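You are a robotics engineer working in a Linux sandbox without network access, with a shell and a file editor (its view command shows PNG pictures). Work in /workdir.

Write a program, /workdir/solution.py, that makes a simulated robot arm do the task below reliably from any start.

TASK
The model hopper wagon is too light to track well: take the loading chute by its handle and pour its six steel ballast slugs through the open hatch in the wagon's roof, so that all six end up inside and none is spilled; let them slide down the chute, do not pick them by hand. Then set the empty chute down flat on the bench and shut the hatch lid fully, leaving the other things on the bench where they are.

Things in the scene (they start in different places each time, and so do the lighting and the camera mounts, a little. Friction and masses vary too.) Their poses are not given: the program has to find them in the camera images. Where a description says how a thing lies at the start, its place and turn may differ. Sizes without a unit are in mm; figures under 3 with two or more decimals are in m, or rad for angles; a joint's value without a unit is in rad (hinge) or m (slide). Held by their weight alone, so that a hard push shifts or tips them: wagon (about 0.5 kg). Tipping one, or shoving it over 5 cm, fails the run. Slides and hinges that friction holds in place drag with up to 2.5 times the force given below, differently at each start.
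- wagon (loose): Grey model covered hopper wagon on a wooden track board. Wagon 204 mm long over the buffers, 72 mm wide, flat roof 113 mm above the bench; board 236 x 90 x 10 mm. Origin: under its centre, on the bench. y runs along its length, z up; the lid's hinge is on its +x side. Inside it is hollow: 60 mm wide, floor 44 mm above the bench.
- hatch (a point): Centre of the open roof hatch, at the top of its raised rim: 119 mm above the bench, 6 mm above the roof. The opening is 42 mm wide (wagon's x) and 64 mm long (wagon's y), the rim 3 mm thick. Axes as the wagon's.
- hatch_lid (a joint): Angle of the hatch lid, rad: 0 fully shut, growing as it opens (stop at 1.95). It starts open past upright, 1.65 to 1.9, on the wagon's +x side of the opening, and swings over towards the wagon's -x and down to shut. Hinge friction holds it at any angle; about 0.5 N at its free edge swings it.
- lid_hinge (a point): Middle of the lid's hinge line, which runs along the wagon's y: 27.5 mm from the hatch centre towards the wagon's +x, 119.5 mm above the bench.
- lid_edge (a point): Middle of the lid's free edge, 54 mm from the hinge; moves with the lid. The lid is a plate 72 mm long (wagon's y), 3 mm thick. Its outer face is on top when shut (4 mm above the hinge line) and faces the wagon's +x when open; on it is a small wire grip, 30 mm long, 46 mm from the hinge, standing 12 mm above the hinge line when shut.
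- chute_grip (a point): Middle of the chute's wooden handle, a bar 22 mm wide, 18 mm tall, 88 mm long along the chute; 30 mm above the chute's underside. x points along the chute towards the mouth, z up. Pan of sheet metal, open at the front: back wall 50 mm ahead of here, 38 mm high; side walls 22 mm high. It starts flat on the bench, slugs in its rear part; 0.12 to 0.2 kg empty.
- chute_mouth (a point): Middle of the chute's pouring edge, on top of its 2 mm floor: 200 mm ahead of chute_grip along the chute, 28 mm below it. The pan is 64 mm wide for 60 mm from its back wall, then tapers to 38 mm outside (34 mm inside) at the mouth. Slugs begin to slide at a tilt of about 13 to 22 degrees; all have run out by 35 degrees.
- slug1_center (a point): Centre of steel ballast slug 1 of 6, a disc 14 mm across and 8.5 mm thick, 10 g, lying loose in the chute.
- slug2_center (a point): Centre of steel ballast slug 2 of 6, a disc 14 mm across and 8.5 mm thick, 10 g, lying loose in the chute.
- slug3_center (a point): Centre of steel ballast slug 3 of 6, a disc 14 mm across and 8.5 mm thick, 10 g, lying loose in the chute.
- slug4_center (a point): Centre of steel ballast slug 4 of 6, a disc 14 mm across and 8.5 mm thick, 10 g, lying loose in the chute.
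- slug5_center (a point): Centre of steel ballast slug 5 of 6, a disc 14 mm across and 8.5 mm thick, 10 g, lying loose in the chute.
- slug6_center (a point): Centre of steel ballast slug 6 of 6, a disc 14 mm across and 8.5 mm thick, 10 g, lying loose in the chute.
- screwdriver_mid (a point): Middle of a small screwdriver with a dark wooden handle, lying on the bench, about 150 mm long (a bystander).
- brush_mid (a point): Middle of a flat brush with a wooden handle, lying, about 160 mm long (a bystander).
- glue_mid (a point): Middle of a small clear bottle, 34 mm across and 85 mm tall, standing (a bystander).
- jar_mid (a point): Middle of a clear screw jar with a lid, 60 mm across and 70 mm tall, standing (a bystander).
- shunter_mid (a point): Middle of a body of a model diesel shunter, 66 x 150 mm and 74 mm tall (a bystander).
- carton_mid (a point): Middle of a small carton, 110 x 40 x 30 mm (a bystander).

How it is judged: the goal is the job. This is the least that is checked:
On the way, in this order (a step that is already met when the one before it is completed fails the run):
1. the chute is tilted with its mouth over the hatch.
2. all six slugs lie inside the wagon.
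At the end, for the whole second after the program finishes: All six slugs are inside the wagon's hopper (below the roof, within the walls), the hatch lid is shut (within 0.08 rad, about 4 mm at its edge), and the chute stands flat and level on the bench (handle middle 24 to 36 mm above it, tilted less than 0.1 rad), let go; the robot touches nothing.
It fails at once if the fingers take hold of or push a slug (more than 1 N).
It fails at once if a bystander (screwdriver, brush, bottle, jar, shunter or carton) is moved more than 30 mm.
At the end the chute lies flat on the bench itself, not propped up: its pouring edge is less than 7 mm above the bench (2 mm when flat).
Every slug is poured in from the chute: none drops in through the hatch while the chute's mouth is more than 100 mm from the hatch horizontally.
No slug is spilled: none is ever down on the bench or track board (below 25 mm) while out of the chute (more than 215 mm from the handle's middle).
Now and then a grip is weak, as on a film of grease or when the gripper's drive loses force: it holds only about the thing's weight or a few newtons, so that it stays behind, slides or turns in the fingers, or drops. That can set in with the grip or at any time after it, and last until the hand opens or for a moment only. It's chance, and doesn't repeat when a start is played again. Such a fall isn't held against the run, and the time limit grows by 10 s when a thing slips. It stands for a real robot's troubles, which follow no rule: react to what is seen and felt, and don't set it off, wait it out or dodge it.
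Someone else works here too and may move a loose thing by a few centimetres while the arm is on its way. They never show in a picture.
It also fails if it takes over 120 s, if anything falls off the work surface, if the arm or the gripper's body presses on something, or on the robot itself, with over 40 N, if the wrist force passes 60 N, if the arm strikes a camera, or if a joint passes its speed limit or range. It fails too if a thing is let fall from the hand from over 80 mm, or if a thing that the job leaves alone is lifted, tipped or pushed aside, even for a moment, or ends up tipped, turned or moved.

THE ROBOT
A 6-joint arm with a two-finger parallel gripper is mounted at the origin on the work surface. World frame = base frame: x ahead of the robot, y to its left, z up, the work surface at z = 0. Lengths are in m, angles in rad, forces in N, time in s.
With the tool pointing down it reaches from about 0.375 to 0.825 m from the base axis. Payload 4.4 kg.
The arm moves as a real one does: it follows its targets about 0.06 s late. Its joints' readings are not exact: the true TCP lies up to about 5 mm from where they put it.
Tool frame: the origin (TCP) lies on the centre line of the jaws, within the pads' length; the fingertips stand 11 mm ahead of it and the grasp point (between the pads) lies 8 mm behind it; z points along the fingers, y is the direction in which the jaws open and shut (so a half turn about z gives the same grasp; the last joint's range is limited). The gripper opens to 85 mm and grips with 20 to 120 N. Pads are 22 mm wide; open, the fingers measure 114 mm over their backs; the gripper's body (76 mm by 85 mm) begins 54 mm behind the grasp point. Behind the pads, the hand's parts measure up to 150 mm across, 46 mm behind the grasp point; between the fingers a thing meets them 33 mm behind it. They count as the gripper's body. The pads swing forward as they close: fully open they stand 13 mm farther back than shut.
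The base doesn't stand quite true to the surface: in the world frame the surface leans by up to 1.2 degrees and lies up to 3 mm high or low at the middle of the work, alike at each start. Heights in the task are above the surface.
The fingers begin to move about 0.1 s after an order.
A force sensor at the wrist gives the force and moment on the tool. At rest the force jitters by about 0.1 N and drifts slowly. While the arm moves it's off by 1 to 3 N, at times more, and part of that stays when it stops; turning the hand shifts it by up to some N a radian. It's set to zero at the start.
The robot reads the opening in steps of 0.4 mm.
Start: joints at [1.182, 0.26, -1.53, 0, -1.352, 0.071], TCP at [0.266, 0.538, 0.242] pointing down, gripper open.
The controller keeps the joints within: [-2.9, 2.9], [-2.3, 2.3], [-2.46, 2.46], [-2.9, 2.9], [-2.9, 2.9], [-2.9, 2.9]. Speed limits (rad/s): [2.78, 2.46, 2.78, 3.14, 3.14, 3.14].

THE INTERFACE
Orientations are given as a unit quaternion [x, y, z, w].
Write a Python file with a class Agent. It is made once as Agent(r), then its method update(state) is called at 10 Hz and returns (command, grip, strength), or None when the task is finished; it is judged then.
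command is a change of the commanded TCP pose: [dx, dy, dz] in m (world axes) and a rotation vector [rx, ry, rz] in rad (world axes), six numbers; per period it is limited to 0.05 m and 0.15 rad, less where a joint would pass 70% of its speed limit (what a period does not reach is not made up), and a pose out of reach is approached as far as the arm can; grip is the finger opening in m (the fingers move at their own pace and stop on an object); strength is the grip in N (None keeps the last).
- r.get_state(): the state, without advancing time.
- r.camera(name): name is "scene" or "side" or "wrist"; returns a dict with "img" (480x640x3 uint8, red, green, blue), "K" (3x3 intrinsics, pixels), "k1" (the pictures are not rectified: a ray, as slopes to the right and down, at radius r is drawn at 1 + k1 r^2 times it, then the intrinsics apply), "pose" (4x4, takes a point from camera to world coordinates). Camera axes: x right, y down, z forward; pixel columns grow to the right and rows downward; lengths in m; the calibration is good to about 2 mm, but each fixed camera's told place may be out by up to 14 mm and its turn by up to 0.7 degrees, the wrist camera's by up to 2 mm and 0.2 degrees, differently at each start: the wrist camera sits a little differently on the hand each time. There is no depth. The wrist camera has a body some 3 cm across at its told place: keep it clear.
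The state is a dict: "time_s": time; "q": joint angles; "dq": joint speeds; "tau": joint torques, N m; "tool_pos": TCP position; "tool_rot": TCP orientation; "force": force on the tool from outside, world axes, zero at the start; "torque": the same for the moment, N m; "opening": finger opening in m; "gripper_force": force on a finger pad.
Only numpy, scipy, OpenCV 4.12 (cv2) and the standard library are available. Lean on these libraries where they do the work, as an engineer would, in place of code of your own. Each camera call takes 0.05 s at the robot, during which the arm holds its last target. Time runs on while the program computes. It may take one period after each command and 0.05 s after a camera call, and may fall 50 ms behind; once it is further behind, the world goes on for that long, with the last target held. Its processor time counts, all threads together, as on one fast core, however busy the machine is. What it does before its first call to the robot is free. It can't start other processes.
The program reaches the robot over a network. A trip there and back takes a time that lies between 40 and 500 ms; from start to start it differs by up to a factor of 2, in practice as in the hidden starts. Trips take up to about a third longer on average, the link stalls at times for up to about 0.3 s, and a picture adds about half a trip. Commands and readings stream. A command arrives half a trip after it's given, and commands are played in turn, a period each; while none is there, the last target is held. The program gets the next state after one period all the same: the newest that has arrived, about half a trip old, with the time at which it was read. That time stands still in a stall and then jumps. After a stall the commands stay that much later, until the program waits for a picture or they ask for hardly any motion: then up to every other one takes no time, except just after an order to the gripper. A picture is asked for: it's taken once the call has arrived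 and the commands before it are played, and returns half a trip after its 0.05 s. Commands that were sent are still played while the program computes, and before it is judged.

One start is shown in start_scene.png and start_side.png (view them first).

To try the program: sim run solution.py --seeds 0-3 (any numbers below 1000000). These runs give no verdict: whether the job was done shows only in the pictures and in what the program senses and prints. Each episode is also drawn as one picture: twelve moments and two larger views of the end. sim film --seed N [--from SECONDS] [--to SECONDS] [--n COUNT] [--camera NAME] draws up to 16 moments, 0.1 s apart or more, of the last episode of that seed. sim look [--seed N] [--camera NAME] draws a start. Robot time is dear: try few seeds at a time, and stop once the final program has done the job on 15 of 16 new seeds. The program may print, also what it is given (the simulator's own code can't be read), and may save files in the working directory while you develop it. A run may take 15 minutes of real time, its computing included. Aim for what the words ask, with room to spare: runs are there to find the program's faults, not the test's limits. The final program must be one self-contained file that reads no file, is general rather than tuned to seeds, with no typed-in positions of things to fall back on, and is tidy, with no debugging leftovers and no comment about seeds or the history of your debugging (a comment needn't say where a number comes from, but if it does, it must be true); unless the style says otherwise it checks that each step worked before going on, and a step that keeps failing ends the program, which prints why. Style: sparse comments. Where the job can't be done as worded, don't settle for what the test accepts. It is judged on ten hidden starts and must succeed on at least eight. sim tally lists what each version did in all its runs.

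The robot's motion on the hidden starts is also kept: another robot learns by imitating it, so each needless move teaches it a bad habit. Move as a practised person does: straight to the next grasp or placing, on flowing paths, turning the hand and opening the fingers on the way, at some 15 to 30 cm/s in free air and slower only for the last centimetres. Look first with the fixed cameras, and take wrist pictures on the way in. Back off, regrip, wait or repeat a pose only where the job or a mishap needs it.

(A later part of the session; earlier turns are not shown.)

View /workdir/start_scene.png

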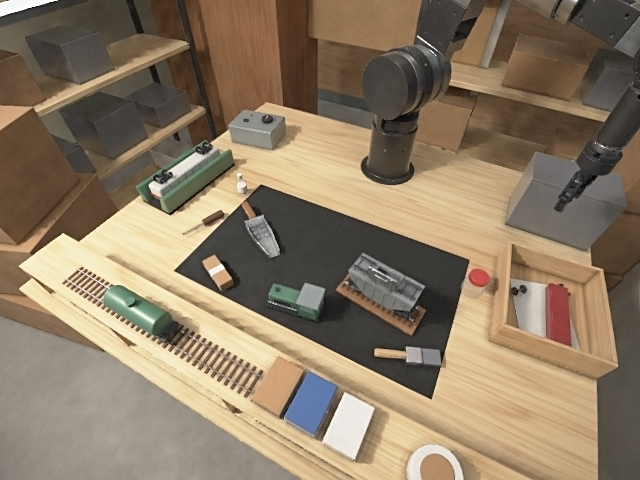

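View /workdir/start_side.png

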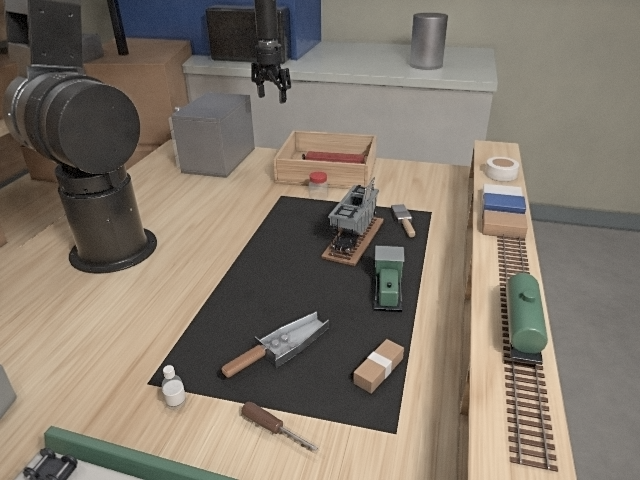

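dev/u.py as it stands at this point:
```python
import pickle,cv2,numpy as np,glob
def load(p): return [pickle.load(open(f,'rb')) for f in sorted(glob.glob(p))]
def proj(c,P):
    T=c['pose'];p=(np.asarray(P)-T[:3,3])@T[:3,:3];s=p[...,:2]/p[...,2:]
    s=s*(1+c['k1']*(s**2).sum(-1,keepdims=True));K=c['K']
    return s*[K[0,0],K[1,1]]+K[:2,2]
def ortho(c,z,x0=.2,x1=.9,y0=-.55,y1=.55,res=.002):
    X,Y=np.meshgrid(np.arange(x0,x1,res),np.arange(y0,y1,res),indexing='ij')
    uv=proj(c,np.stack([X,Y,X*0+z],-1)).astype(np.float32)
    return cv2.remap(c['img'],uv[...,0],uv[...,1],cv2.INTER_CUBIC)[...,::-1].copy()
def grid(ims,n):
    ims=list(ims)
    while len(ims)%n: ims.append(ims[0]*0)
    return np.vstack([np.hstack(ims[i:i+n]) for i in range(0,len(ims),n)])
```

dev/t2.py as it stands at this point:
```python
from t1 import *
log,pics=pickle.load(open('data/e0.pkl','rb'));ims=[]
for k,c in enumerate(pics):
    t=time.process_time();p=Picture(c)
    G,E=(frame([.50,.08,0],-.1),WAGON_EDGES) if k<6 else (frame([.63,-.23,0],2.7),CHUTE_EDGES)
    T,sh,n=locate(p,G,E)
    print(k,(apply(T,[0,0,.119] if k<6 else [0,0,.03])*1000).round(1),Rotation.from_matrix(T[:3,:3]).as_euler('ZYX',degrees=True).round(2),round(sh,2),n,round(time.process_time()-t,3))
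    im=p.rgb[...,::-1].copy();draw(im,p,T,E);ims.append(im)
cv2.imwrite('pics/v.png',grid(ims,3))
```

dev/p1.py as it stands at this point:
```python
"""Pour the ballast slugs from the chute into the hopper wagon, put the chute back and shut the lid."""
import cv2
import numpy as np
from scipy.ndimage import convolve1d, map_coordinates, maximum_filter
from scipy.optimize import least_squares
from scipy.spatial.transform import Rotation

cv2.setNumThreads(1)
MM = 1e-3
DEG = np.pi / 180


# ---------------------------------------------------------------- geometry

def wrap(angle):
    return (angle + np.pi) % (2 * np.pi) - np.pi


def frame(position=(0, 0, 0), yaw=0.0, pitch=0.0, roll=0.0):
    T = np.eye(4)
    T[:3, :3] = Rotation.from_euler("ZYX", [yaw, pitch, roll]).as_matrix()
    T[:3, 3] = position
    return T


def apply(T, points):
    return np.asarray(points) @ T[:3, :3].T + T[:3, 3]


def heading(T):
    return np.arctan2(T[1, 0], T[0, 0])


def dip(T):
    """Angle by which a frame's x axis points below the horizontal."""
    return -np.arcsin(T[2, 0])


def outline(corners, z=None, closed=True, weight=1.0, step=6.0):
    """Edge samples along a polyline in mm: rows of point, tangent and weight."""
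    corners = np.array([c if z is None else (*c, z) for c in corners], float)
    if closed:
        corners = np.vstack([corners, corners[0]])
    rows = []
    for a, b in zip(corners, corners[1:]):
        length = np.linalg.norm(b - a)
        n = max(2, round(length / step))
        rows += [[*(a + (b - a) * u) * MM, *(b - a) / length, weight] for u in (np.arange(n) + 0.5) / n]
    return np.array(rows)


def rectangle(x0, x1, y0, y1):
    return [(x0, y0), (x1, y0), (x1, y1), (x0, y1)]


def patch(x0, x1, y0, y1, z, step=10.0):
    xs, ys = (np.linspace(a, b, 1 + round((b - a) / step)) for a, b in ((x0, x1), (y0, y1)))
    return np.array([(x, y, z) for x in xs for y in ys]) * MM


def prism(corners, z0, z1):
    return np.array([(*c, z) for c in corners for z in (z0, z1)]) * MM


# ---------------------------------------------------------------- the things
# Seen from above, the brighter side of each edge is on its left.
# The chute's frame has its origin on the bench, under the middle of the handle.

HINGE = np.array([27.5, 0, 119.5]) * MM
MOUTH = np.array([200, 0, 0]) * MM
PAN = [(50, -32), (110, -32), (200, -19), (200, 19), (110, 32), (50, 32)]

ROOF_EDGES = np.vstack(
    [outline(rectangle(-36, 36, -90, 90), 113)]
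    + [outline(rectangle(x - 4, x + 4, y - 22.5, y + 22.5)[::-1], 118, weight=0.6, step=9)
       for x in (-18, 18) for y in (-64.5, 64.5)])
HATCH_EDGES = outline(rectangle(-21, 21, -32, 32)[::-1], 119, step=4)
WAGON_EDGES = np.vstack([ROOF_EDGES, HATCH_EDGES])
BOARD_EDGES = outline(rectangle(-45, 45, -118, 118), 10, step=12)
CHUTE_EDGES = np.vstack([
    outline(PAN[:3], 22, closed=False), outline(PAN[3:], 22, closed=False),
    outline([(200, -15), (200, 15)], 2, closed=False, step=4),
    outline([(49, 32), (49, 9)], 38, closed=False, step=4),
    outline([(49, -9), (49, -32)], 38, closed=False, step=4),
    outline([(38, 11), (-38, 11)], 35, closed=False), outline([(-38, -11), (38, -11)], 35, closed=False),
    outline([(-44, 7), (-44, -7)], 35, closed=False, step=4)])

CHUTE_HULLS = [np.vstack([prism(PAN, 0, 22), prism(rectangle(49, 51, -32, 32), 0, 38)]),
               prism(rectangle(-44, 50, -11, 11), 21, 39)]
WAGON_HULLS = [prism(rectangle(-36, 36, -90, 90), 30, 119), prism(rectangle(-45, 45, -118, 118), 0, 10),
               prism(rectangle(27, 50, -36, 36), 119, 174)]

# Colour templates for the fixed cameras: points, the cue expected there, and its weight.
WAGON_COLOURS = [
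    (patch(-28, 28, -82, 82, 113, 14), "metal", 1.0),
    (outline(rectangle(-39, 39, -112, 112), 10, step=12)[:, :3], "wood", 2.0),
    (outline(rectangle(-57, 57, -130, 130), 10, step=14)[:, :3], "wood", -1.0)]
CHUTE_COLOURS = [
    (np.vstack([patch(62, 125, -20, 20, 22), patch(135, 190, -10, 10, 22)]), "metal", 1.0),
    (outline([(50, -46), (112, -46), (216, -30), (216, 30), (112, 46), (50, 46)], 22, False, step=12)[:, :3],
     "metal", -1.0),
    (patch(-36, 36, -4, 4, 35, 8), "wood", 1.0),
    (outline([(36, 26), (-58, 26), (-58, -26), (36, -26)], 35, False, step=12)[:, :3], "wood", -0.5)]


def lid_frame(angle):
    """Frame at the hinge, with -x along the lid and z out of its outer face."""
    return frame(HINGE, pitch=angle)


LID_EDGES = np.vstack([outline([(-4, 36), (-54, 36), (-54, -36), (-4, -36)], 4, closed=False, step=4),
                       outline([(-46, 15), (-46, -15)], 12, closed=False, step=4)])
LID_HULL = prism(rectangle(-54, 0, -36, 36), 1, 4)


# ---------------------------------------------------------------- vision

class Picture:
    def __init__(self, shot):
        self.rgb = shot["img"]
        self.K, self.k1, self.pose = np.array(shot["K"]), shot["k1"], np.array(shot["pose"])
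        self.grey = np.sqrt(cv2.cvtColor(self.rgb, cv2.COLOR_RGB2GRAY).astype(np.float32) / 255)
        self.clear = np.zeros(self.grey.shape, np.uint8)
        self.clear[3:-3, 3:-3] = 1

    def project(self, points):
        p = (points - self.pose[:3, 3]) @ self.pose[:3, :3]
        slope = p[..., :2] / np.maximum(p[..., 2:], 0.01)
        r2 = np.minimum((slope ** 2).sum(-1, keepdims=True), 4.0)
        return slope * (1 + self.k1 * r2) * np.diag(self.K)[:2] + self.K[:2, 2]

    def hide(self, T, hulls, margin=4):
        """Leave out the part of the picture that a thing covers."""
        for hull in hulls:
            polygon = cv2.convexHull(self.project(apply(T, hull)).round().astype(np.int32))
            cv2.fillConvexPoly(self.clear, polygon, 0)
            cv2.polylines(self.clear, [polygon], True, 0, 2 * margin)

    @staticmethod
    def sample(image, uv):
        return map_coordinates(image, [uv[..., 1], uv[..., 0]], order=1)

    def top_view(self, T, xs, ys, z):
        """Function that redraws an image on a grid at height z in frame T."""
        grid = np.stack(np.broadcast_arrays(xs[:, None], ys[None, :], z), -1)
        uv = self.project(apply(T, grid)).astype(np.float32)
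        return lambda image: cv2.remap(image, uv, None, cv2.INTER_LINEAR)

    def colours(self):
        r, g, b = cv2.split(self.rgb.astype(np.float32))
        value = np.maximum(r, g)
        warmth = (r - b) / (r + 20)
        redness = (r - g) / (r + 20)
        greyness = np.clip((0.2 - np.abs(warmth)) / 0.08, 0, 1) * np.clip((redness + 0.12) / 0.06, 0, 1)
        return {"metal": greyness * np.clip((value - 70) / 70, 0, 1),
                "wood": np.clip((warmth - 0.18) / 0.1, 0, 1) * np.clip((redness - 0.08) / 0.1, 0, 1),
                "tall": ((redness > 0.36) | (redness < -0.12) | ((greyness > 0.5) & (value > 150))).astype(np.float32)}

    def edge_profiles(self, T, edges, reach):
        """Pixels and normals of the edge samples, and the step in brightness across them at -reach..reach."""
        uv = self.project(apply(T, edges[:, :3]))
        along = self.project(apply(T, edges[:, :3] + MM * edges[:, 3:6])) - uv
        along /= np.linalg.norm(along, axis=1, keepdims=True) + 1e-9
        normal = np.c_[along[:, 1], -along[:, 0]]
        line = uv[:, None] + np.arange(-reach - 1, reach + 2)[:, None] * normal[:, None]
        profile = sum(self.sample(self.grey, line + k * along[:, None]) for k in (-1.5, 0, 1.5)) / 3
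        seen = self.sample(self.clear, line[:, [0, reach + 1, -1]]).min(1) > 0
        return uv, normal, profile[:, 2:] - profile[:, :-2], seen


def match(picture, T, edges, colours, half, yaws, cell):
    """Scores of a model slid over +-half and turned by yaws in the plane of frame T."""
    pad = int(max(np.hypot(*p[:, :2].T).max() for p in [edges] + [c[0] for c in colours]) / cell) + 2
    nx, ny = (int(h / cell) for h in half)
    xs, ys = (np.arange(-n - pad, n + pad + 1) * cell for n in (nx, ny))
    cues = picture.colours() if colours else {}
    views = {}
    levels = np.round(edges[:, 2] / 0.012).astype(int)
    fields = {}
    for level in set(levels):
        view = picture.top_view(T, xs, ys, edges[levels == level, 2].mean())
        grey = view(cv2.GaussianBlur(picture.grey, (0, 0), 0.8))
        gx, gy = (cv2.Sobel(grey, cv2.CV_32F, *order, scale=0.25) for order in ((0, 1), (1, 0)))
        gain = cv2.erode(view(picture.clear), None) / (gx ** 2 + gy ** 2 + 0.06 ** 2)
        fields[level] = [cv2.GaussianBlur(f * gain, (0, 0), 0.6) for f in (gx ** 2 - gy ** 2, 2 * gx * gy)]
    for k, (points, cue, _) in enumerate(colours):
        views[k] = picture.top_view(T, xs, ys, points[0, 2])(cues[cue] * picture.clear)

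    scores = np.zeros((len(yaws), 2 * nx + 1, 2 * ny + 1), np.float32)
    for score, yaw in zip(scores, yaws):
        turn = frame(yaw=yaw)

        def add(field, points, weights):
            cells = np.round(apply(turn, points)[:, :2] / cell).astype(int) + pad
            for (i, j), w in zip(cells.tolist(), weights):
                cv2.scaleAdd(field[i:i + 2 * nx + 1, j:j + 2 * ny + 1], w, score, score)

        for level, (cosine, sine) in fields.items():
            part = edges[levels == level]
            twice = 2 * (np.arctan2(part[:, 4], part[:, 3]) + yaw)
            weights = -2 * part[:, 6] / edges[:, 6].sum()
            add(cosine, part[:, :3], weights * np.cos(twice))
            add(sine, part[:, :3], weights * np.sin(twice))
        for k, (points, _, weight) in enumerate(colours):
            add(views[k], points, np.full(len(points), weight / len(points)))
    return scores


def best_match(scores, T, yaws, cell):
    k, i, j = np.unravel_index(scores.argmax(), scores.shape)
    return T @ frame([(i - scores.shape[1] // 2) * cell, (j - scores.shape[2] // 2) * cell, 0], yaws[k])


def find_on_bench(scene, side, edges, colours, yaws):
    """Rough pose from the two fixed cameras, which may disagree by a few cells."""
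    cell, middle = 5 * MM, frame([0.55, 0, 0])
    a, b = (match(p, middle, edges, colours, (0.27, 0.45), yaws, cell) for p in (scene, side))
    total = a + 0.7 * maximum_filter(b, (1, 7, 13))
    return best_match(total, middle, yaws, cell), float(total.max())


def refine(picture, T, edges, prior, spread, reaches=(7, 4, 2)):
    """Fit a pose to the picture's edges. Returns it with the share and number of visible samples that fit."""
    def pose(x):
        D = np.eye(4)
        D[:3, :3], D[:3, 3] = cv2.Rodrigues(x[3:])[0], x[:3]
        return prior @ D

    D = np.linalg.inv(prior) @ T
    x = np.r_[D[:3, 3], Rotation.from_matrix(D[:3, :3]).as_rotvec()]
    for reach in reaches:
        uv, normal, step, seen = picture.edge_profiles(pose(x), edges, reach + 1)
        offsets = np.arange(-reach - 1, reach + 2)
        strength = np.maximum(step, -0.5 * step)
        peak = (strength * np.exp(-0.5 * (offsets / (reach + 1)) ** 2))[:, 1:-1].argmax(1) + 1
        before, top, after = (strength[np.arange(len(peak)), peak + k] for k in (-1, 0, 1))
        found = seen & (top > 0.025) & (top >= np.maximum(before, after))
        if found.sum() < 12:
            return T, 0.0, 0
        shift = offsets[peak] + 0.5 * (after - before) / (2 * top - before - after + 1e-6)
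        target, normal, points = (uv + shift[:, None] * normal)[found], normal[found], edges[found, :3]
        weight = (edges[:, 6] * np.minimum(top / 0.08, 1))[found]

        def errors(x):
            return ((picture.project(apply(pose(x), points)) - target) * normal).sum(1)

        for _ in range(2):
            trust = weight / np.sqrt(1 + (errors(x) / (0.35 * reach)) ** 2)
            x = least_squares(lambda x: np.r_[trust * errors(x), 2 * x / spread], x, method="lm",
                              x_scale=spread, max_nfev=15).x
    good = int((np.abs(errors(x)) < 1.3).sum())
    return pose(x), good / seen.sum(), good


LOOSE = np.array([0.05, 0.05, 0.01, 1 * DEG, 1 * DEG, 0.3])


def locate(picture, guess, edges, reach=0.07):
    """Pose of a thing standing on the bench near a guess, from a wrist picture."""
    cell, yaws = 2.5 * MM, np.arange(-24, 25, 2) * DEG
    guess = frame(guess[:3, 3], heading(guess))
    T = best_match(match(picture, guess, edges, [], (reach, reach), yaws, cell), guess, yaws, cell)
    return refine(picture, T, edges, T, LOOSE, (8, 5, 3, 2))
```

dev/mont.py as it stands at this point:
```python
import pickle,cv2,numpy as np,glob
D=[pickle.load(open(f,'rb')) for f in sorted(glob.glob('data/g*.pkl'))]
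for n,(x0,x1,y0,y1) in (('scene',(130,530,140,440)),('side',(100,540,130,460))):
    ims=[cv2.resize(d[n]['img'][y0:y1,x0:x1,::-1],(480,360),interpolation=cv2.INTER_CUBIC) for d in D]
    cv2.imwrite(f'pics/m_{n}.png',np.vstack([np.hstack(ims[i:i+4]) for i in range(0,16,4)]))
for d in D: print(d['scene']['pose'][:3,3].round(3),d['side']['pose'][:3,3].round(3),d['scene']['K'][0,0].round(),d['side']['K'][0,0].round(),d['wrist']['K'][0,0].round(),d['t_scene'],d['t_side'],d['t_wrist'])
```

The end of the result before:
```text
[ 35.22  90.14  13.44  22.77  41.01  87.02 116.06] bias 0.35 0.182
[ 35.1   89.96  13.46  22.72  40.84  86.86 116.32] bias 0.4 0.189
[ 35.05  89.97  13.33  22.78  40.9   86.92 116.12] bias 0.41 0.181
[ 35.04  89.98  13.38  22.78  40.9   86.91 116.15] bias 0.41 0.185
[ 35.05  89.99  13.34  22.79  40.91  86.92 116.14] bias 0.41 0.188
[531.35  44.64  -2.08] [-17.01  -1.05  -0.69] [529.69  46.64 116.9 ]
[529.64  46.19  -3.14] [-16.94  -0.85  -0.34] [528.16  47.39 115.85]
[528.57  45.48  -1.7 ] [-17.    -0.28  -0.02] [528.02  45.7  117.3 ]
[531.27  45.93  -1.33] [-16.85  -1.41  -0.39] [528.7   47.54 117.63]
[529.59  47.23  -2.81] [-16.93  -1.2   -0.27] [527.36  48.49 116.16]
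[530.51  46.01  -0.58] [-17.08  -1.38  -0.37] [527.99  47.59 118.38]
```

```bash
cd /workdir; python3 - <<'E'
import sys;sys.path.insert(0,'dev')
from u import *
np.set_printoptions(precision=4,suppress=True,linewidth=200)
log,pics=pickle.load(open('data/e0.pkl','rb'))
for k in (1,5,7):
  t=pics[k]['st']['time_s']
  for s in log+[pics[k]['st']]:
    if t-1.6<s['time_s']<t+.45: print(round(s['time_s'],2),s['tool_pos'],s['q'],s['dq'][:3])
  print()
E
```

```text
3.58 [0.5298 0.0493 0.2499] [ 0.173   0.0792 -1.7183  0.0001 -1.3451 -1.3969] [-0.0002  0.0004  0.0005]
3.66 [0.5298 0.0493 0.2499] [ 0.173   0.0792 -1.7183  0.0001 -1.3452 -1.3969] [0.0002 0.0001 0.0004]
3.77 [0.5293 0.0504 0.2495] [ 0.1703  0.0792 -1.7183  0.0078 -1.3452 -1.4082] [-0.1164  0.0001 -0.0005]
3.88 [0.5286 0.0464 0.2478] [ 0.1427  0.0792 -1.7183  0.0388 -1.3452 -1.45  ] [-0.4676  0.0012  0.0005]
3.96 [0.5282 0.0359 0.2457] [ 0.0885  0.0792 -1.7183  0.0915 -1.3452 -1.5201] [-0.8304  0.0004  0.0005]
4.07 [0.5298 0.012  0.2436] [-0.0185  0.0838 -1.7147  0.1846 -1.3474 -1.6457] [-1.0964  0.1236  0.1002]
4.17 [ 0.5298 -0.0143  0.2418] [-0.1311  0.1075 -1.6967  0.2782 -1.3727 -1.7724] [-1.1162  0.3611  0.2609]
4.27 [ 0.5304 -0.0403  0.2374] [-0.2375  0.1548 -1.6642  0.363  -1.4114 -1.8882] [-0.9726  0.5645  0.3718]
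4.34 [ 0.5307 -0.0576  0.2321] [-0.3044  0.2    -1.6352  0.4143 -1.4437 -1.9593] [-0.7969  0.6185  0.3873]
4.48 [ 0.5309 -0.0798  0.2201] [-0.3837  0.2763 -1.5897  0.4718 -1.489  -2.0363] [-0.2945  0.3805  0.2064]
4.57 [ 0.5305 -0.0833  0.2153] [-0.3972  0.2969 -1.5797  0.4821 -1.4988 -2.0514] [-0.0324  0.1054  0.0336]
4.67 [ 0.5309 -0.082   0.217 ] [-0.395   0.2942 -1.5794  0.4829 -1.4998 -2.0527] [ 0.0387 -0.102  -0.0009]
5.15 [ 0.5316 -0.0795  0.2261] [-0.3901  0.2733 -1.5838  0.4829 -1.5002 -2.0527] [ 0.0002  0.0002 -0.007 ]
5.25 [ 0.5315 -0.0794  0.226 ] [-0.3901  0.2733 -1.584   0.4829 -1.5002 -2.0527] [-0.0001  0.0001 -0.0002]
5.35 [ 0.5312 -0.0793  0.2257] [-0.39    0.2733 -1.5847  0.4829 -1.5002 -2.0518] [ 0.0065  0.0005 -0.0265]
5.45 [ 0.5288 -0.0772  0.2234] [-0.388   0.2723 -1.5913  0.4829 -1.4992 -2.0324] [ 0.0366 -0.0364 -0.1132]
5.03 [ 0.5325 -0.0799  0.227 ] [-0.3901  0.2733 -1.5817  0.4829 -1.5002 -2.0527] [-0.0003 -0.0002 -0.0263]

13.57 [0.6152 0.0528 0.2178] [ 0.2334  0.029  -1.9044 -0.1813 -0.8821  2.0638] [-0.1251  0.3617  0.5813]
13.67 [0.6145 0.0529 0.2187] [ 0.2194  0.0702 -1.8404 -0.139  -0.9557  2.0225] [-0.1783  0.5438  0.818 ]
13.78 [0.6156 0.0527 0.2199] [ 0.1969  0.1455 -1.7325 -0.0845 -1.072   1.97  ] [-0.2023  0.7396  1.0178]
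13.88 [0.6217 0.0525 0.2188] [ 0.1798  0.2165 -1.6418 -0.0523 -1.1525  1.9412] [-0.134   0.6358  0.742 ]
13.98 [0.6138 0.0525 0.2158] [ 0.1638  0.2847 -1.556  -0.0166 -1.2649  1.9087] [-0.1821  0.7636  1.0265]
14.09 [0.6153 0.0526 0.2192] [ 0.1438  0.3775 -1.43    0.0187 -1.395   1.881 ] [-0.177   0.9298  1.2344]
14.18 [0.6179 0.0525 0.2198] [ 0.1298  0.457  -1.3281  0.0418 -1.4931  1.8653] [-0.1546  0.9636  1.1925]
14.28 [0.6187 0.0524 0.2167] [ 0.1149  0.5588 -1.206   0.0671 -1.6119  1.8521] [-0.1209  0.8973  1.0583]
14.38 [0.6186 0.0524 0.2137] [ 0.1043  0.6425 -1.1071  0.086  -1.7071  1.8452] [-0.0901  0.7638  0.9112]
14.46 [0.6189 0.0524 0.2121] [ 0.0984  0.695  -1.044   0.0973 -1.7656  1.8426] [-0.07    0.6347  0.769 ]
14.56 [0.6197 0.0524 0.2104] [ 0.093   0.747  -0.9809  0.108  -1.8215  1.8413] [-0.0398  0.4062  0.4943]
14.69 [0.62   0.0522 0.2094] [ 0.0901  0.775  -0.9471  0.1134 -1.8514  1.841 ] [-0.0095  0.012   0.039 ]
14.79 [0.6201 0.0519 0.2136] [ 0.0895  0.769  -0.9469  0.1135 -1.854   1.841 ] [-0.005  -0.1102  0.0002]
15.27 [0.6218 0.0506 0.2266] [ 0.0873  0.7489 -0.9468  0.1135 -1.857   1.841 ] [-0.0006 -0.0014 -0.0006]
15.37 [0.6217 0.0505 0.2265] [ 0.0872  0.7489 -0.947   0.1135 -1.8571  1.841 ] [-0.      0.0006 -0.0084]
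15.47 [0.6207 0.05   0.2256] [ 0.0866  0.7489 -0.9496  0.1135 -1.8571  1.841 ] [-0.0265 -0.0062 -0.0679]
15.57 [0.6187 0.0462 0.2211] [ 0.0805  0.7448 -0.9649  0.1135 -1.8469  1.8515] [-0.1115 -0.1017 -0.2726]
15.17 [0.6219 0.0507 0.2265] [ 0.0874  0.7489 -0.9468  0.1135 -1.8567  1.841 ] [-0.0024 -0.0001  0.0005]

17.43 [ 0.578  -0.2001  0.1489] [-0.2632  0.3677 -1.5873 -0.0005 -1.191   2.3568] [-0.0003  0.0038  0.0004]
17.55 [ 0.5782 -0.2002  0.149 ] [-0.2632  0.3677 -1.5871 -0.0006 -1.1909  2.3568] [-0.0001 -0.0003  0.0115]
17.63 [ 0.5805 -0.2012  0.1502] [-0.2614  0.3701 -1.5819 -0.005  -1.1909  2.3655] [0.0498 0.0818 0.1406]
17.72 [ 0.583  -0.202   0.1522] [-0.255   0.3833 -1.5624 -0.0173 -1.2081  2.3856] [0.1114 0.2675 0.3631]
17.81 [ 0.5876 -0.2037  0.1536] [-0.2414  0.422  -1.5136 -0.0437 -1.2514  2.4298] [0.1805 0.5831 0.7059]
17.94 [ 0.5997 -0.2068  0.1495] [-0.2148  0.5289 -1.3906 -0.0919 -1.3505  2.5132] [0.2005 0.9899 1.1118]
18.02 [ 0.608  -0.2089  0.1431] [-0.1988  0.6178 -1.2912 -0.1214 -1.4281  2.5654] [0.1776 1.1335 1.2742]
18.14 [ 0.6192 -0.2122  0.1328] [-0.1808  0.7552 -1.1335 -0.1572 -1.5484  2.6292] [0.1266 1.1997 1.4117]
18.23 [ 0.6269 -0.2146  0.1258] [-0.1717  0.8538 -1.0153 -0.1781 -1.6342  2.6651] [0.0906 1.1514 1.4051]
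18.33 [ 0.6356 -0.2173  0.1172] [-0.1643  0.9698 -0.8714 -0.1987 -1.7315  2.697 ] [0.046  0.9496 1.1884]
18.38 [ 0.6381 -0.2182  0.1141] [-0.1626  1.0071 -0.8246 -0.2045 -1.7616  2.7055] [0.0348 0.8334 1.0488]
18.54 [ 0.6421 -0.2197  0.1036] [-0.1605  1.0805 -0.7386 -0.2138 -1.811   2.717 ] [ 0.0008  0.0215 -0.011 ]
18.64 [ 0.6405 -0.2194  0.1094] [-0.1605  1.0679 -0.7477 -0.2138 -1.8135  2.7172] [ 0.0001 -0.2256 -0.1288]
19.11 [ 0.6438 -0.2199  0.1324] [-0.1605  1.0291 -0.7581 -0.2138 -1.817   2.7172] [ 0.0004 -0.001   0.0013]
19.16 [ 0.6438 -0.2199  0.1324] [-0.1605  1.0291 -0.7581 -0.2139 -1.8171  2.7172] [ 0.0009 -0.0009  0.0005]
19.27 [ 0.6435 -0.2198  0.1322] [-0.1605  1.0291 -0.7587 -0.2138 -1.8172  2.7172] [-0.0002  0.0003 -0.0305]
19.4 [ 0.6402 -0.2198  0.1271] [-0.1605  1.0283 -0.7723 -0.215  -1.8107  2.6995] [ 0.0005 -0.0342 -0.22  ]
19.0 [ 0.6439 -0.2199  0.1323] [-0.1605  1.0291 -0.7581 -0.2138 -1.8167  2.7172] [-0.0003 -0.0008  0.0016]
```

```bash
cd /workdir; python3 - <<'E'
s=open('dev/p1.py').read()
s=s.replace("rectangle(-36, 36, -90, 90), 113)]","rectangle(-35, 35, -90, 90), 113)]")
s=s.replace("rectangle(x - 4, x + 4, y - 22.5, y + 22.5)[::-1], 118","rectangle(x - 4.7, x + 4.7, y - 23, y + 23)[::-1], 116").replace("(-64.5, 64.5)","(-64, 64)")
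s=s.replace("""        target, normal, points =""","""        shift += GLARE * np.sign(step[np.arange(len(peak)), peak])
        target, normal, points =""")
s=s.replace("class Picture:","GLARE = 0.4  # pixels by which an edge shows too far towards its dark side\n\n\nclass Picture:")
open('dev/p1.py','w').write(s)
E
python3 dev/t2.py
cat > dev/p2.py <<'E'


def level(T, point=(0, 0, 0)):
    """The upright pose that has the same heading as T and keeps one of its points in place."""
    upright = frame(yaw=heading(T))
    upright[:3, 3] = apply(T, point) - apply(upright, point)
    return upright


def edge_score(picture, T, edges, reach=1):
    _, _, step, seen = picture.edge_profiles(T, edges, reach)
    return np.minimum(np.abs(step).max(1) / 0.1, 1)[seen].sum() / max(seen.sum(), len(edges) / 2)


def lid_angle(picture, wagon):
    angles = np.r_[np.arange(0, 0.2, 0.02), np.arange(0.2, 2.0, 0.03)]
    scores = [edge_score(picture, wagon @ lid_frame(a), LID_EDGES, 0) for a in angles]
    return angles[np.argmax(scores)], max(scores)


def tall_things(scene, side):
    """Points at the height of the taller bystanders where both fixed cameras show one."""
    xs, ys, z = np.arange(0.25, 0.88, 0.005), np.arange(-0.52, 0.52, 0.005), 0.075
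    a, b = (p.top_view(np.eye(4), xs, ys, z)(p.colours()["tall"] * p.clear) > 0.5 for p in (scene, side))
    i, j = np.nonzero(a & maximum_filter(b, (7, 13)))
    return np.c_[xs[i], ys[j], np.full(len(i), z)]


# ---------------------------------------------------------------- the arm
# A hand pose is (x, y, z, yaw, pitch, roll); all angles zero is pointing down, camera ahead.

DOWN = frame(roll=np.pi)
MOUNT = np.eye(4)
MOUNT[:3, :3] = Rotation.from_rotvec([-0.20855, -0.20866, 1.56118]).as_matrix()
MOUNT[:3, 3] = [0.0673, -0.00027, -0.13136]
SHOULDER, UPPER_ARM, FOREARM, TOOL = 0.3451, 0.3758, 0.5142, 0.3542
SHOULDER_OFFSET, WRIST_OFFSET = 0.0211, -0.0638
JOINT_LOW = np.array([-2.8, -2.2, -2.42, -2.6, -2.6, -2.89])
JOINT_HIGH = np.array([2.8, 2.2, -0.45, 2.6, -0.4, 2.89])
JOINT_PACE = np.array([0.7, 0.5, 0.6, 1.0, 1.0, 1.5])

# Spheres (centre in the tool frame, radius) that cover the hand.
HAND = np.array([(0, y, z, r) for s in (-1, 1) for y, z, r in ((32 * s, -5, 16), (45 * s, -55, 25))]
                + [(0, 0, z, 48) for z in (-95, -130, -170, -220)] + [(67, 0, -131, 22)]) * MM
CHUTE_POINTS = np.vstack([patch(50, 110, -32, 32, 0, 30), patch(130, 200, -21, 21, 0, 21),
                          patch(-44, 40, -11, 11, 21, 21)])
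WAGON_BOXES = np.array([[(-45, -118, 0), (45, 118, 10)], [(-36, -102, 0), (36, 102, 60)],
                        [(-36, -90, 0), (36, 90, 119)], [(28, -36, 119), (57, 36, 176)]]) * MM


def tool_frames(poses):
    poses = np.atleast_2d(poses)
    T = np.tile(np.eye(4), (len(poses), 1, 1))
    T[:, :3, :3] = Rotation.from_euler("ZYX", poses[:, 3:]).as_matrix()
    T[:, :3, 3] = poses[:, :3]
    return T @ DOWN


def hand_pose(T, near=None):
    """Hand pose of a tool frame, its yaw counted from `near` or else from the direction away from the base."""
    pose = np.r_[T[:3, 3], Rotation.from_matrix((T @ DOWN)[:3, :3]).as_euler("ZYX")]
    near = np.arctan2(pose[1], pose[0]) if near is None else near
    pose[3] = near + wrap(pose[3] - near)
    return pose


def joints(poses):
    """Inverse kinematics on the branch the arm starts in."""
    poses = np.atleast_2d(poses)
    T = tool_frames(poses)
    wrist = T[:, :3, 3] - TOOL * T[:, :3, 2] - [0, 0, SHOULDER]
    axis5 = np.cross([0, 0, 1], wrist)
    axis5 /= np.linalg.norm(axis5, axis=1, keepdims=True)
    for _ in range(6):
        x, y, z = (wrist - WRIST_OFFSET * axis5).T
        out = np.sqrt(x ** 2 + y ** 2 - SHOULDER_OFFSET ** 2)
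        q1 = np.arctan2(y, x) - np.arctan2(SHOULDER_OFFSET, out)
        bend = np.arccos(np.clip((out ** 2 + z ** 2 - UPPER_ARM ** 2 - FOREARM ** 2)
                                 / (2 * UPPER_ARM * FOREARM), -1, 1))
        q2 = np.arctan2(out, z) - np.arctan2(FOREARM * np.sin(bend), UPPER_ARM + FOREARM * np.cos(bend))
        forearm = Rotation.from_euler("ZY", np.c_[q1, q2 + bend])
        q4, q5, q6 = (forearm.inv() * Rotation.from_matrix(T[:, :3, :3])).as_euler("ZYZ").T
        axis5 = forearm.apply(np.c_[-np.sin(q4), np.cos(q4), 0 * q4])
    unwound = q1 - poses[:, 3]
    return np.c_[q1, q2, -bend, q4, -q5, unwound + wrap(q6 - np.pi - unwound)]


def joint_margin(poses):
    q = joints(poses)
    return np.minimum(q - JOINT_LOW, JOINT_HIGH - q).min(1)


def spheres_along(poses, spheres):
    T = tool_frames(poses)
    return np.einsum("nij,kj->nki", T[:, :3, :3], spheres[:, :3]) + T[:, None, :3, 3]


def wagon_clearance(poses, spheres, wagon):
    centres = apply(np.linalg.inv(wagon), spheres_along(poses, spheres))[:, :, None]
    outside = np.maximum(WAGON_BOXES[:, 0] - centres, centres - WAGON_BOXES[:, 1])
    distance = np.linalg.norm(np.maximum(outside, 0), axis=-1) + np.minimum(outside.max(-1), 0)
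    return (distance.min(-1) - spheres[:, 3]).min(1)


def flow(start, legs, blend=0.8):
    """Poses, one a period, along straight legs (pose, speed) with rounded corners and gentle starts."""
    poses, times = [start], [0.0]
    probes = np.array([[0, 0, 0, 0], [0.13, 0, 0.1, 0]])
    for goal, speed in legs:
        steps = np.linspace(poses[-1], goal, 9)
        travel = np.linalg.norm(np.diff(spheres_along(steps, probes), axis=0), axis=-1) / [speed, 1.4 * speed]
        turning = np.abs(np.diff(joints(steps), axis=0)) / JOINT_PACE
        times += list(times[-1] + np.cumsum(np.c_[travel, turning].max(1) + 1e-6))
        poses += list(steps[1:])
    window = np.hanning(round(blend / PERIOD) + 1)[1:-1]
    pad = len(window) // 2
    n = max(1, int(np.ceil(times[-1] / PERIOD)))
    clock = np.arange(1 - pad, n + pad + 1) * times[-1] / n
    path = np.stack([np.interp(clock, times, column) for column in np.array(poses).T], 1)
    path = convolve1d(path, window / window.sum(), axis=0, mode="nearest")
    path[-1] = poses[-1]
    return path


# ---------------------------------------------------------------- the job

PERIOD = 0.1
FAST, BRISK, SLOW = 0.28, 0.14, 0.05
GRASP_POINT = np.array([18, 0, 32]) * MM
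HANDLE_WIDTH = 22 * MM
CARRY_TILT, POUR_TILT = -7 * DEG, 37 * DEG
IN_HAND = np.array([4 * MM, 2 * MM, 3 * MM, 0.7 * DEG, 3 * DEG, 2 * DEG])


class Failure(Exception):
    pass


def grasp_offset(lean):
    """The chute in the tool frame. Leaning the hand back lets the wrist camera see the whole pan."""
    return np.linalg.inv(frame(GRASP_POINT, pitch=-lean) @ DOWN @ frame([0, 0, 0.008]))


def raised(chute, height, tilt=0.0):
    return frame([0, 0, height]) @ chute @ frame(GRASP_POINT, pitch=tilt) @ frame(-GRASP_POINT)


def pouring(wagon, way, tilt, aside=0.0, above=0.0, ahead=0.0):
    """The chute lengthwise over the roof, angled a little clear of the lid, its mouth just inside the hatch."""
    mouth = [-1 * MM - aside, way * (ahead - 14 * MM), 127 * MM + above]
    return wagon @ frame(mouth, way * 85 * DEG, tilt) @ frame(-MOUTH)


def watching(wagon, way, lean):
    """The carried chute beside the hatch, where the wrist camera sees past it onto the roof."""
    return pouring(wagon, way, CARRY_TILT, aside=0.07, above=0.03, ahead=max(0.0, 0.15 * (28 * DEG - lean)))


class Agent:
    def __init__(self, r):
        self.robot = r
        self.state = r.get_state()
        start = np.eye(4)
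        start[:3, :3] = Rotation.from_quat(self.state["tool_rot"]).as_matrix()
        start[:3, 3] = self.state["tool_pos"]
        self.pose = hand_pose(start)
        self.opening = 0.085
        self.script = self.job()

    def update(self, state):
        self.state = state
        try:
            goal = next(self.script)
        except StopIteration:
            return None
        except Failure as failure:
            print("Giving up:", failure)
            return None
        before, after = tool_frames([self.pose, goal])[:, :3, :3]
        command = np.r_[goal[:3] - self.pose[:3], Rotation.from_matrix(after @ before.T).as_rotvec()]
        self.pose = goal
        return command, self.opening, 100.0

    def job(self):
        self.survey()
        yield from self.pick_up()
        yield from self.carry_to_wagon()
        yield from self.pour()
        yield from self.put_back()
        yield from self.shut_lid()

    # ---- moving and looking

    def move(self, *legs, blend=0.8):
        yield from flow(self.pose, legs, blend)

    def wait(self, periods):
        for _ in range(periods):
            yield self.pose

    def holding(self, chute, near=None):
        return hand_pose(chute @ np.linalg.inv(self.held), near)

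    def look(self):
        picture = Picture(self.robot.camera("wrist"))
        self.state = self.robot.get_state()
        picture.tool = picture.pose @ np.linalg.inv(MOUNT)
        gap = self.state["opening"] / MM / 2
        picture.hide(picture.tool, [prism(rectangle(-11, 11, s * gap, s * (gap + 12)), -45, 9) for s in (-1, 1)]
                     + [prism(rectangle(-40, 18, -75, 75), -70, -45)], 2)
        return picture

    def survey(self):
        scene, side = (Picture(self.robot.camera(name)) for name in ("scene", "side"))
        outer = np.vstack([outline(rectangle(-35, 35, -90, 90), 113, step=12), BOARD_EDGES])
        self.wagon, _ = find_on_bench(scene, side, outer, WAGON_COLOURS, np.arange(-90, 90, 5) * DEG)
        for picture in (scene, side):
            picture.hide(self.wagon, WAGON_HULLS, 2)
        self.chute, _ = find_on_bench(scene, side, CHUTE_EDGES[::2], CHUTE_COLOURS, np.arange(-180, 180, 4) * DEG)
        for picture in (scene, side):
            picture.hide(self.chute, CHUTE_HULLS, 3)
        self.obstacles = tall_things(scene, side)
        note("survey", self.wagon, self.chute, len(self.obstacles))

    # ---- planning

    def pour_ways(self, held, lean):
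        """Directions along the wagon in which the arm can pour, each with its first hand pose."""
        ways = {}
        for way in (-1, 1):
            stages = [watching(self.wagon, way, lean)] + [pouring(self.wagon, way, t) for t in (0, POUR_TILT + 0.1)]
            poses = [hand_pose(T @ np.linalg.inv(held)) for T in stages]
            if joint_margin(poses).min() > 0:
                ways[way] = poses[0]
        return ways

    def plan_grasp(self, near=None):
        """Choose the hand's lean and yaw. Where the last joint cannot turn far enough,
        the closing fingers swing the chute the rest of the way."""
        options = []
        pivot = np.array([0.1, 0, 0])
        for lean in np.arange(38, 5, -4) * DEG:
            held = grasp_offset(lean)
            square = hand_pose(self.chute @ np.linalg.inv(held), near)
            sense = np.sign(joints(square)[0, 5])
            yaws = [square[3]] + ([square[3] + 2 * np.pi * sense] if near is None else [])
            for yaw, sense in zip(yaws, (sense, -sense)):
                for swing in np.arange(0, 25, 2) * DEG:
                    place = self.chute @ frame(pivot, sense * swing) @ frame(-pivot)
                    grasp = hand_pose(place @ np.linalg.inv(held), yaw)
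                    stages = grasp + np.array([[0, 0, 0, 0, 0, 0], [0, 0, 0.09, 0, 0, 0], [0, 0, 0.15, 0, CARRY_TILT, 0]])
                    excess = np.abs(joints(stages)[:, 5]).max() - 2.86
                    if excess < 0 or excess > 0.7:
                        break
                if excess > 0 or joint_margin(stages).min() < 0:
                    continue
                room = wagon_clearance(stages, HAND, self.wagon).min()
                if len(self.obstacles):
                    gaps = np.linalg.norm(spheres_along(grasp, HAND)[0][:, None] - self.obstacles, axis=-1)
                    room = min(room, (gaps.min(1) - HAND[:, 3]).min())
                ways = self.pour_ways(held, lean)
                if ways:
                    turn = min(abs(pose[3] - grasp[3]) for pose in ways.values())
                    cost = -lean + 1.5 * swing + 40 * max(0.0, 0.022 - room) + 0.1 * turn
                    options.append((cost, lean, swing, place, grasp, room))
        if not options:
            raise Failure("the chute or the hatch is out of reach")
        _, self.lean, swing, self.place, grasp, room = min(options, key=lambda option: option[0])
        self.held = grasp_offset(self.lean)
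        note("plan", self.lean / DEG, swing / DEG, room)
        return grasp, swing

    def route(self, goal, carrying, floor, speed=FAST, ending=()):
        """Shortest way to a pose that stays above the bystanders and clear of the wagon."""
        spheres = HAND
        if carrying:
            spheres = np.vstack([HAND, np.c_[apply(self.held, CHUTE_POINTS), np.zeros(len(CHUTE_POINTS))]])
        wanted = min(0.025, wagon_clearance([self.pose, goal], spheres, self.wagon).min() - 0.004)
        best, best_room = None, -np.inf
        for height in np.arange(floor, 0.29, 0.025):
            vias = [pose.copy() for pose in (self.pose, goal)]
            for via in vias:
                via[2] = max(via[2], height)
                if carrying:
                    via[4] += CARRY_TILT - dip(tool_frames(via)[0] @ self.held)
            path = flow(self.pose, [(vias[0], speed), (vias[1], speed), (goal, speed), *ending])
            room = wagon_clearance(path, spheres, self.wagon).min() + min(0.0, joint_margin(path).min())
            if room > best_room:
                best, best_room = path, room
            if room >= wanted:
                break
        note("route", height, best_room, wanted, len(best), joint_margin(best).min())
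        return best

    # ---- steps

    def pick_up(self):
        grasp, swing = self.plan_grasp()
        self.opening = 0.085 if swing else 0.06
        yield from self.route(grasp + [0, 0, 0.085, 0, 0, 0], False, 0.13)
        yield from self.wait(1)
        picture = self.look()
        chute, share, count = locate(picture, self.chute, CHUTE_EDGES)
        note("chute", chute, share, count, picture=picture, draw=[(chute, CHUTE_EDGES)])
        self.chute = level(chute, GRASP_POINT)
        grasp, swing = self.plan_grasp(self.pose[3])
        self.opening = 0.085 if swing else 0.06
        yield from self.move((grasp + [0, 0, 0.04, 0, 0, 0], BRISK), (grasp + [0, 0, 0.012, 0, 0, 0], BRISK), (grasp, SLOW), blend=0.6)
        if swing:
            while self.opening > HANDLE_WIDTH - 0.004:
                self.opening -= 0.005
                yield self.pose
        self.opening = 0.0
        for _ in range(20):
            yield self.pose
            if self.state["gripper_force"] > 40 and self.state["opening"] < 0.026:
                break
        note("grip", self.state["opening"], self.state["gripper_force"])
        yield from self.move((grasp + [0, 0, 0.02, 0, 0, 0], 0.08), blend=0.4)
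        self.see_in_hand(self.look())
        self.first_held, self.grasp = self.held, grasp

    def see_in_hand(self, picture):
        guess = picture.tool @ self.held
        chute, share, count = refine(picture, guess, CHUTE_EDGES, guess, IN_HAND, (14, 8, 4, 2))
        self.held = np.linalg.inv(picture.tool) @ chute
        note("hand", np.linalg.inv(grasp_offset(self.lean)) @ self.held, share, count, picture=picture, draw=[(chute, CHUTE_EDGES)])
        picture.hide(chute, CHUTE_HULLS)

    def see_wagon(self, picture, edges=WAGON_EDGES):
        wagon, share, count = locate(picture, self.wagon, edges)
        self.wagon = level(wagon, [0, 0, 0.119])
        note("wagon", self.wagon, share, count, lid_angle(picture, wagon), picture=picture, draw=[(wagon, edges)])

    def carry_to_wagon(self):
        ways = self.pour_ways(self.held, self.lean)
        self.way = min(ways, key=lambda way: abs(ways[way][3] - self.pose[3]) * 0.2
                       + np.linalg.norm(ways[way][:3] - self.pose[:3]))
        yield from self.route(ways[self.way], True, 0.15, 0.24)
        yield from self.wait(1)
        picture = self.look()
        self.see_in_hand(picture)
        self.see_wagon(picture)

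    def pour(self):
        def at(tilt, **offsets):
            return self.holding(pouring(self.wagon, self.way, tilt, **offsets), self.pose[3])

        yield from self.move((at(0, above=0.012), 0.1), (at(6 * DEG), 0.08))
        picture = self.look()
        self.see_in_hand(picture)
        wagon, share, count = refine(picture, self.wagon, WAGON_EDGES, self.wagon, IN_HAND / 2, (5, 3, 2))
        note("check", np.linalg.inv(self.wagon) @ wagon, share, count, np.linalg.inv(self.wagon) @ picture.tool @ self.held @ frame(MOUTH), picture=picture, draw=[(wagon, WAGON_EDGES)])
        yield from self.move((at(12 * DEG), 0.08), *[(at(t), 0.035) for t in np.linspace(12 * DEG, POUR_TILT, 6)[1:]])
        yield from self.wait(2)
        picture = self.look()
        self.see_in_hand(picture)
        note("poured", np.linalg.inv(self.wagon) @ picture.tool @ self.held @ frame(MOUTH))
        yield from self.move((at(15 * DEG, above=0.03, aside=0.02), BRISK))

    def put_back(self):
        place = tool_frames(self.grasp)[0] @ self.first_held
        down = self.holding(place, self.grasp[3])
        yield from self.route(down + [0, 0, 0.03, 0, 0, 0], True, 0.15, FAST, [(down + [0, 0, 0.01, 0, 0, 0], 0.1), (down, 0.03)])
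        self.opening = 0.06
        yield from self.wait(5)
        yield from self.move((down + [0, 0, 0.085, 0, 0, 0], BRISK), blend=0.6)
        picture = self.look()
        chute, share, count = locate(picture, place, CHUTE_EDGES)
        note("placed", chute, share, count, picture=picture, draw=[(chute, CHUTE_EDGES)])

    def shut_lid(self):
        def tips(x, z):
            """Hand pose with the fingertips' leading edge at this place, one finger each side of the wire grip."""
            return hand_pose(self.wagon @ frame([x + 0.011, 0, z + 0.0087]) @ DOWN)

        self.opening = 0.046
        yield from self.route(tips(0.0, 0.205), False, 0.13)
        yield from self.wait(1)
        self.see_wagon(self.look())
        arc = [apply(lid_frame(a), [-radius, 0, 0.004]) for a, radius in
               zip(np.linspace(np.pi / 2, 0.12, 8), np.linspace(0.046, 0.038, 8))]
        yield from self.move((tips(0.064, 0.2), BRISK), (tips(0.068, 0.168), BRISK),
                             *[(tips(x, z), 0.06) for x, _, z in arc], blend=0.6)
        rest = self.state["force"][2]
        for z in np.arange(arc[-1][2], 0.117, -0.001):
            yield tips(arc[-1][0], z)
            if self.state["force"][2] - rest > 5:
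                break
        note("press", z, self.state["force"][2] - rest)
        yield from self.move((tips(-0.02, 0.18), BRISK), blend=0.6)
        self.see_wagon(self.look(), ROOF_EDGES)
E
cat > dev/dbg.py <<'E'


import pickle, os, time
LOG=dict(steps=[],notes=[]);AG=[None]
def _f(a):
    if isinstance(a,np.ndarray) and a.shape==(4,4): return '[%.1f %.1f %.1f | %.1f %.1f %.1f]'%(*a[:3,3]*1000,*Rotation.from_matrix(a[:3,:3]).as_euler('ZYX',degrees=True))
    if isinstance(a,tuple): return '('+' '.join(map(_f,a))+')'
    return '%.3g'%a if isinstance(a,(float,np.floating)) else str(a)
def note(tag,*a,picture=None,draw=()):
    ag=AG[0];err=''
    if picture is not None and hasattr(picture,'tool'): err='err '+str(((picture.tool[:3,3]-ag.pose[:3])*1000).round(1))
    print('%.1f'%ag.state['time_s'],tag,*map(_f,a),err)
    LOG['notes'].append(dict(tag=tag,t=ag.state['time_s'],a=a,draw=draw,shot=None if picture is None else len(LOG.setdefault('shots',[]))-1,held=getattr(ag,'held',None),wagon=getattr(ag,'wagon',None),opening=ag.state['opening']))
class _R:
    def __init__(s,r): s.r=r
    def get_state(s): return s.r.get_state()
    def camera(s,n):
        c=s.r.camera(n);c['name']=n;LOG.setdefault('shots',[]).append(c);return c
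_A=Agent
class Agent(_A):
    def __init__(s,r): AG[0]=s;_A.__init__(s,_R(r))
    def update(s,st):
        o=_A.update(s,st);LOG['steps'].append((st,s.pose.copy(),s.opening))
        if o is None:
            k=0
            while True:
                try: f=open('/workdir/data/r%03d.pkl'%k,'xb');break
                except FileExistsError: k+=1
            pickle.dump(LOG,f);f.close();print('log',k)
        return o
E
cat dev/p1.py dev/p2.py dev/dbg.py > dev/dev.py
cat > dev/t4.py <<'E'
from u import *
import dev as m,time
from dev import *
log,pics=pickle.load(open('data/e0.pkl','rb'))
P=[]
for s in log:
    T=np.eye(4);T[:3,:3]=Rotation.from_quat(s['tool_rot']).as_matrix();T[:3,3]=s['tool_pos'];P.append(hand_pose(T))
print(abs(joints(P)-[s['q'] for s in log]).max(0))
class R:
    def __init__(s,d): s.d=d
    def get_state(s): return s.d['s0']
    def camera(s,n): return s.d[n]
for d in load('data/g*.pkl'):
    a=Agent(R(d));a.survey();t=time.process_time();g,sw=a.plan_grasp();t=time.process_time()-t
    a.route(g+[0,0,.085,0,0,0],False,.13);a.pose=g+[0,0,.02,0,0,0]
    t2=time.process_time();next(a.carry_to_wagon());print('   ',a.way,round(t,2),round(time.process_time()-t2,2))
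E
python3 dev/t4.py
```

```text
0 [529.6  46.7 117.4] [-17.15  -0.15  -0.41] 0.59 114 0.074
1 [528.2  47.5 115.6] [-16.91  -0.35  -0.24] 0.73 141 0.065
2 [528.   45.7 117.3] [-17.03  -0.11   0.04] 0.73 141 0.066
3 [528.7  47.9 118.4] [-16.91  -0.54  -0.19] 0.78 150 0.063
4 [527.5  48.4 116.2] [-17.02  -0.27  -0.28] 0.64 89 0.062
5 [527.9  47.5 118.2] [-17.2   -1.01  -0.17] 0.66 126 0.064
6 [ 662.2 -206.3   28.8] [165.05   0.26  -0.46] 0.86 86 0.068
7 [ 663.2 -206.9   33.5] [164.92   1.27  -0.  ] 0.9 90 0.067
8 [ 660.6 -207.6   29.9] [164.96   0.28  -0.37] 0.68 68 0.064
[8.03416876e-06 1.34543109e-04 2.25816846e-04 5.97242953e-06
 8.86663122e-05 1.15632185e-04]
0.0 survey [520.0 50.0 0.0 | -15.0 0.0 0.0] [650.0 -205.0 0.0 | 164.0 0.0 0.0] 454 
0.0 plan 26 22 0.0992 
0.0 route 0.205 0.0285 0.025 47 0.0494 
0.0 route 0.15 0.0266 0.025 36 0.0375 
    1 0.25 0.01
0.0 survey [645.0 220.0 0.0 | -15.0 0.0 0.0] [460.0 -60.0 0.0 | -20.0 0.0 0.0] 344 
0.0 plan 18 0 0.153 
0.0 route 0.13 0.148 0.025 31 0.0977 
0.0 route 0.2 0.0291 0.025 30 0.055 
    1 0.04 0.02
0.0 survey [595.0 -105.0 0.0 | 15.0 0.0 0.0] [650.0 250.0 0.0 | -116.0 0.0 0.0] 285 
0.0 plan 34 0 0.115 
0.0 route 0.13 0.216 0.025 37 0.302 
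0.0 route 0.15 0.0294 0.025 37 0.171 
    -1 0.05 0.01
0.0 survey [575.0 -155.0 0.0 | 5.0 0.0 0.0] [650.0 5.0 0.0 | 140.0 0.0 0.0] 534 
0.0 plan 38 0 0.00703 
0.0 route 0.13 0.0259 0.0219 39 0.349 
0.0 route 0.2 0.0112 0.00787 31 0.231 
    1 0.05 0.02
0.0 survey [570.0 70.0 0.0 | -15.0 0.0 0.0] [625.0 -90.0 0.0 | -108.0 0.0 0.0] 344 
0.0 plan 14 0 0.0229 
0.0 route 0.205 0.0259 0.025 38 0.467 
0.0 route 0.225 0.0284 0.0244 32 0.426 
    -1 0.05 0.02
0.0 survey [610.0 -270.0 0.0 | -5.0 0.0 0.0] [565.0 330.0 0.0 | -68.0 0.0 0.0] 559 
0.0 plan 6 0 0.0193 
0.0 route 0.13 0.437 0.025 23 0.763 
0.0 route 0.15 0.0265 0.023 29 0.57 
    -1 0.05 0.01
0.0 survey [570.0 245.0 0.0 | -5.0 0.0 0.0] [680.0 -140.0 0.0 | 100.0 0.0 0.0] 305 
0.0 plan 38 0 0.0539 
0.0 route 0.13 0.0466 0.025 42 0.431 
0.0 route 0.15 0.0301 0.025 31 0.411 
    1 0.05 0.01
0.0 survey [455.0 -35.0 0.0 | -10.0 0.0 0.0] [480.0 240.0 0.0 | 84.0 0.0 0.0] 431 
0.0 plan 38 0 0.0603 
0.0 route 0.13 0.111 0.025 25 0.342 
0.0 route 0.175 0.0272 0.025 33 0.316 
    1 0.06 0.01
0.0 survey [600.0 245.0 0.0 | 10.0 0.0 0.0] [435.0 -60.0 0.0 | -72.0 0.0 0.0] 322 
0.0 plan 38 0 0.171 
0.0 route 0.13 0.0933 0.025 36 -0.0673 
0.0 route 0.15 0.0307 0.025 35 0.0456 
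    -1 0.05 0.01
0.0 survey [540.0 -215.0 0.0 | 10.0 0.0 0.0] [570.0 255.0 0.0 | -148.0 0.0 0.0] 368 
0.0 plan 38 24 0.0476 
0.0 route 0.13 0.341 0.025 34 0.059 
0.0 route 0.15 0.0331 0.025 36 0.042 
    -1 0.25 0.01
0.0 survey [630.0 155.0 0.0 | -10.0 0.0 0.0] [470.0 -305.0 0.0 | 80.0 0.0 0.0] 468 
0.0 plan 22 0 0.0229 
0.0 route 0.13 0.157 0.025 43 0.179 
0.0 route 0.15 0.0291 0.025 23 0.536 
    1 0.05 0.01
0.0 survey [460.0 70.0 0.0 | -15.0 0.0 0.0] [580.0 -325.0 0.0 | 84.0 0.0 0.0] 367 
0.0 plan 38 0 0.117 
0.0 route 0.205 0.0324 0.025 52 0.293 
0.0 route 0.2 0.0262 0.025 36 0.266 
    1 0.06 0.02
0.0 survey [620.0 -115.0 0.0 | -10.0 0.0 0.0] [545.0 115.0 0.0 | 124.0 0.0 0.0] 434 
0.0 plan 38 0 0.0312 
0.0 route 0.13 0.0817 0.025 31 0.455 
0.0 route 0.15 0.0304 0.025 29 0.512 
    1 0.08 0.01
0.0 survey [570.0 -130.0 0.0 | -10.0 0.0 0.0] [635.0 235.0 0.0 | -100.0 0.0 0.0] 520 
0.0 plan 38 0 0.0807 
0.0 route 0.13 0.239 0.025 35 0.462 
0.0 route 0.15 0.0306 0.025 24 0.425 
    -1 0.06 0.01
0.0 survey [615.0 -240.0 0.0 | 15.0 0.0 0.0] [675.0 25.0 0.0 | 112.0 0.0 0.0] 371 
0.0 plan 38 0 0.0246 
0.0 route 0.13 0.114 0.025 36 0.518 
0.0 route 0.275 -0.0252 0.025 68 -0.0583 
    -1 0.06 0.04
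0.0 survey [470.0 210.0 0.0 | -15.0 0.0 0.0] [445.0 -370.0 0.0 | 52.0 0.0 0.0] 398 
0.0 plan 6 0 0.000461 
0.0 route 0.13 0.0694 0.025 42 0.179 
0.0 route 0.15 0.0236 0.023 30 0.0752 
    1 0.05 0.01
```

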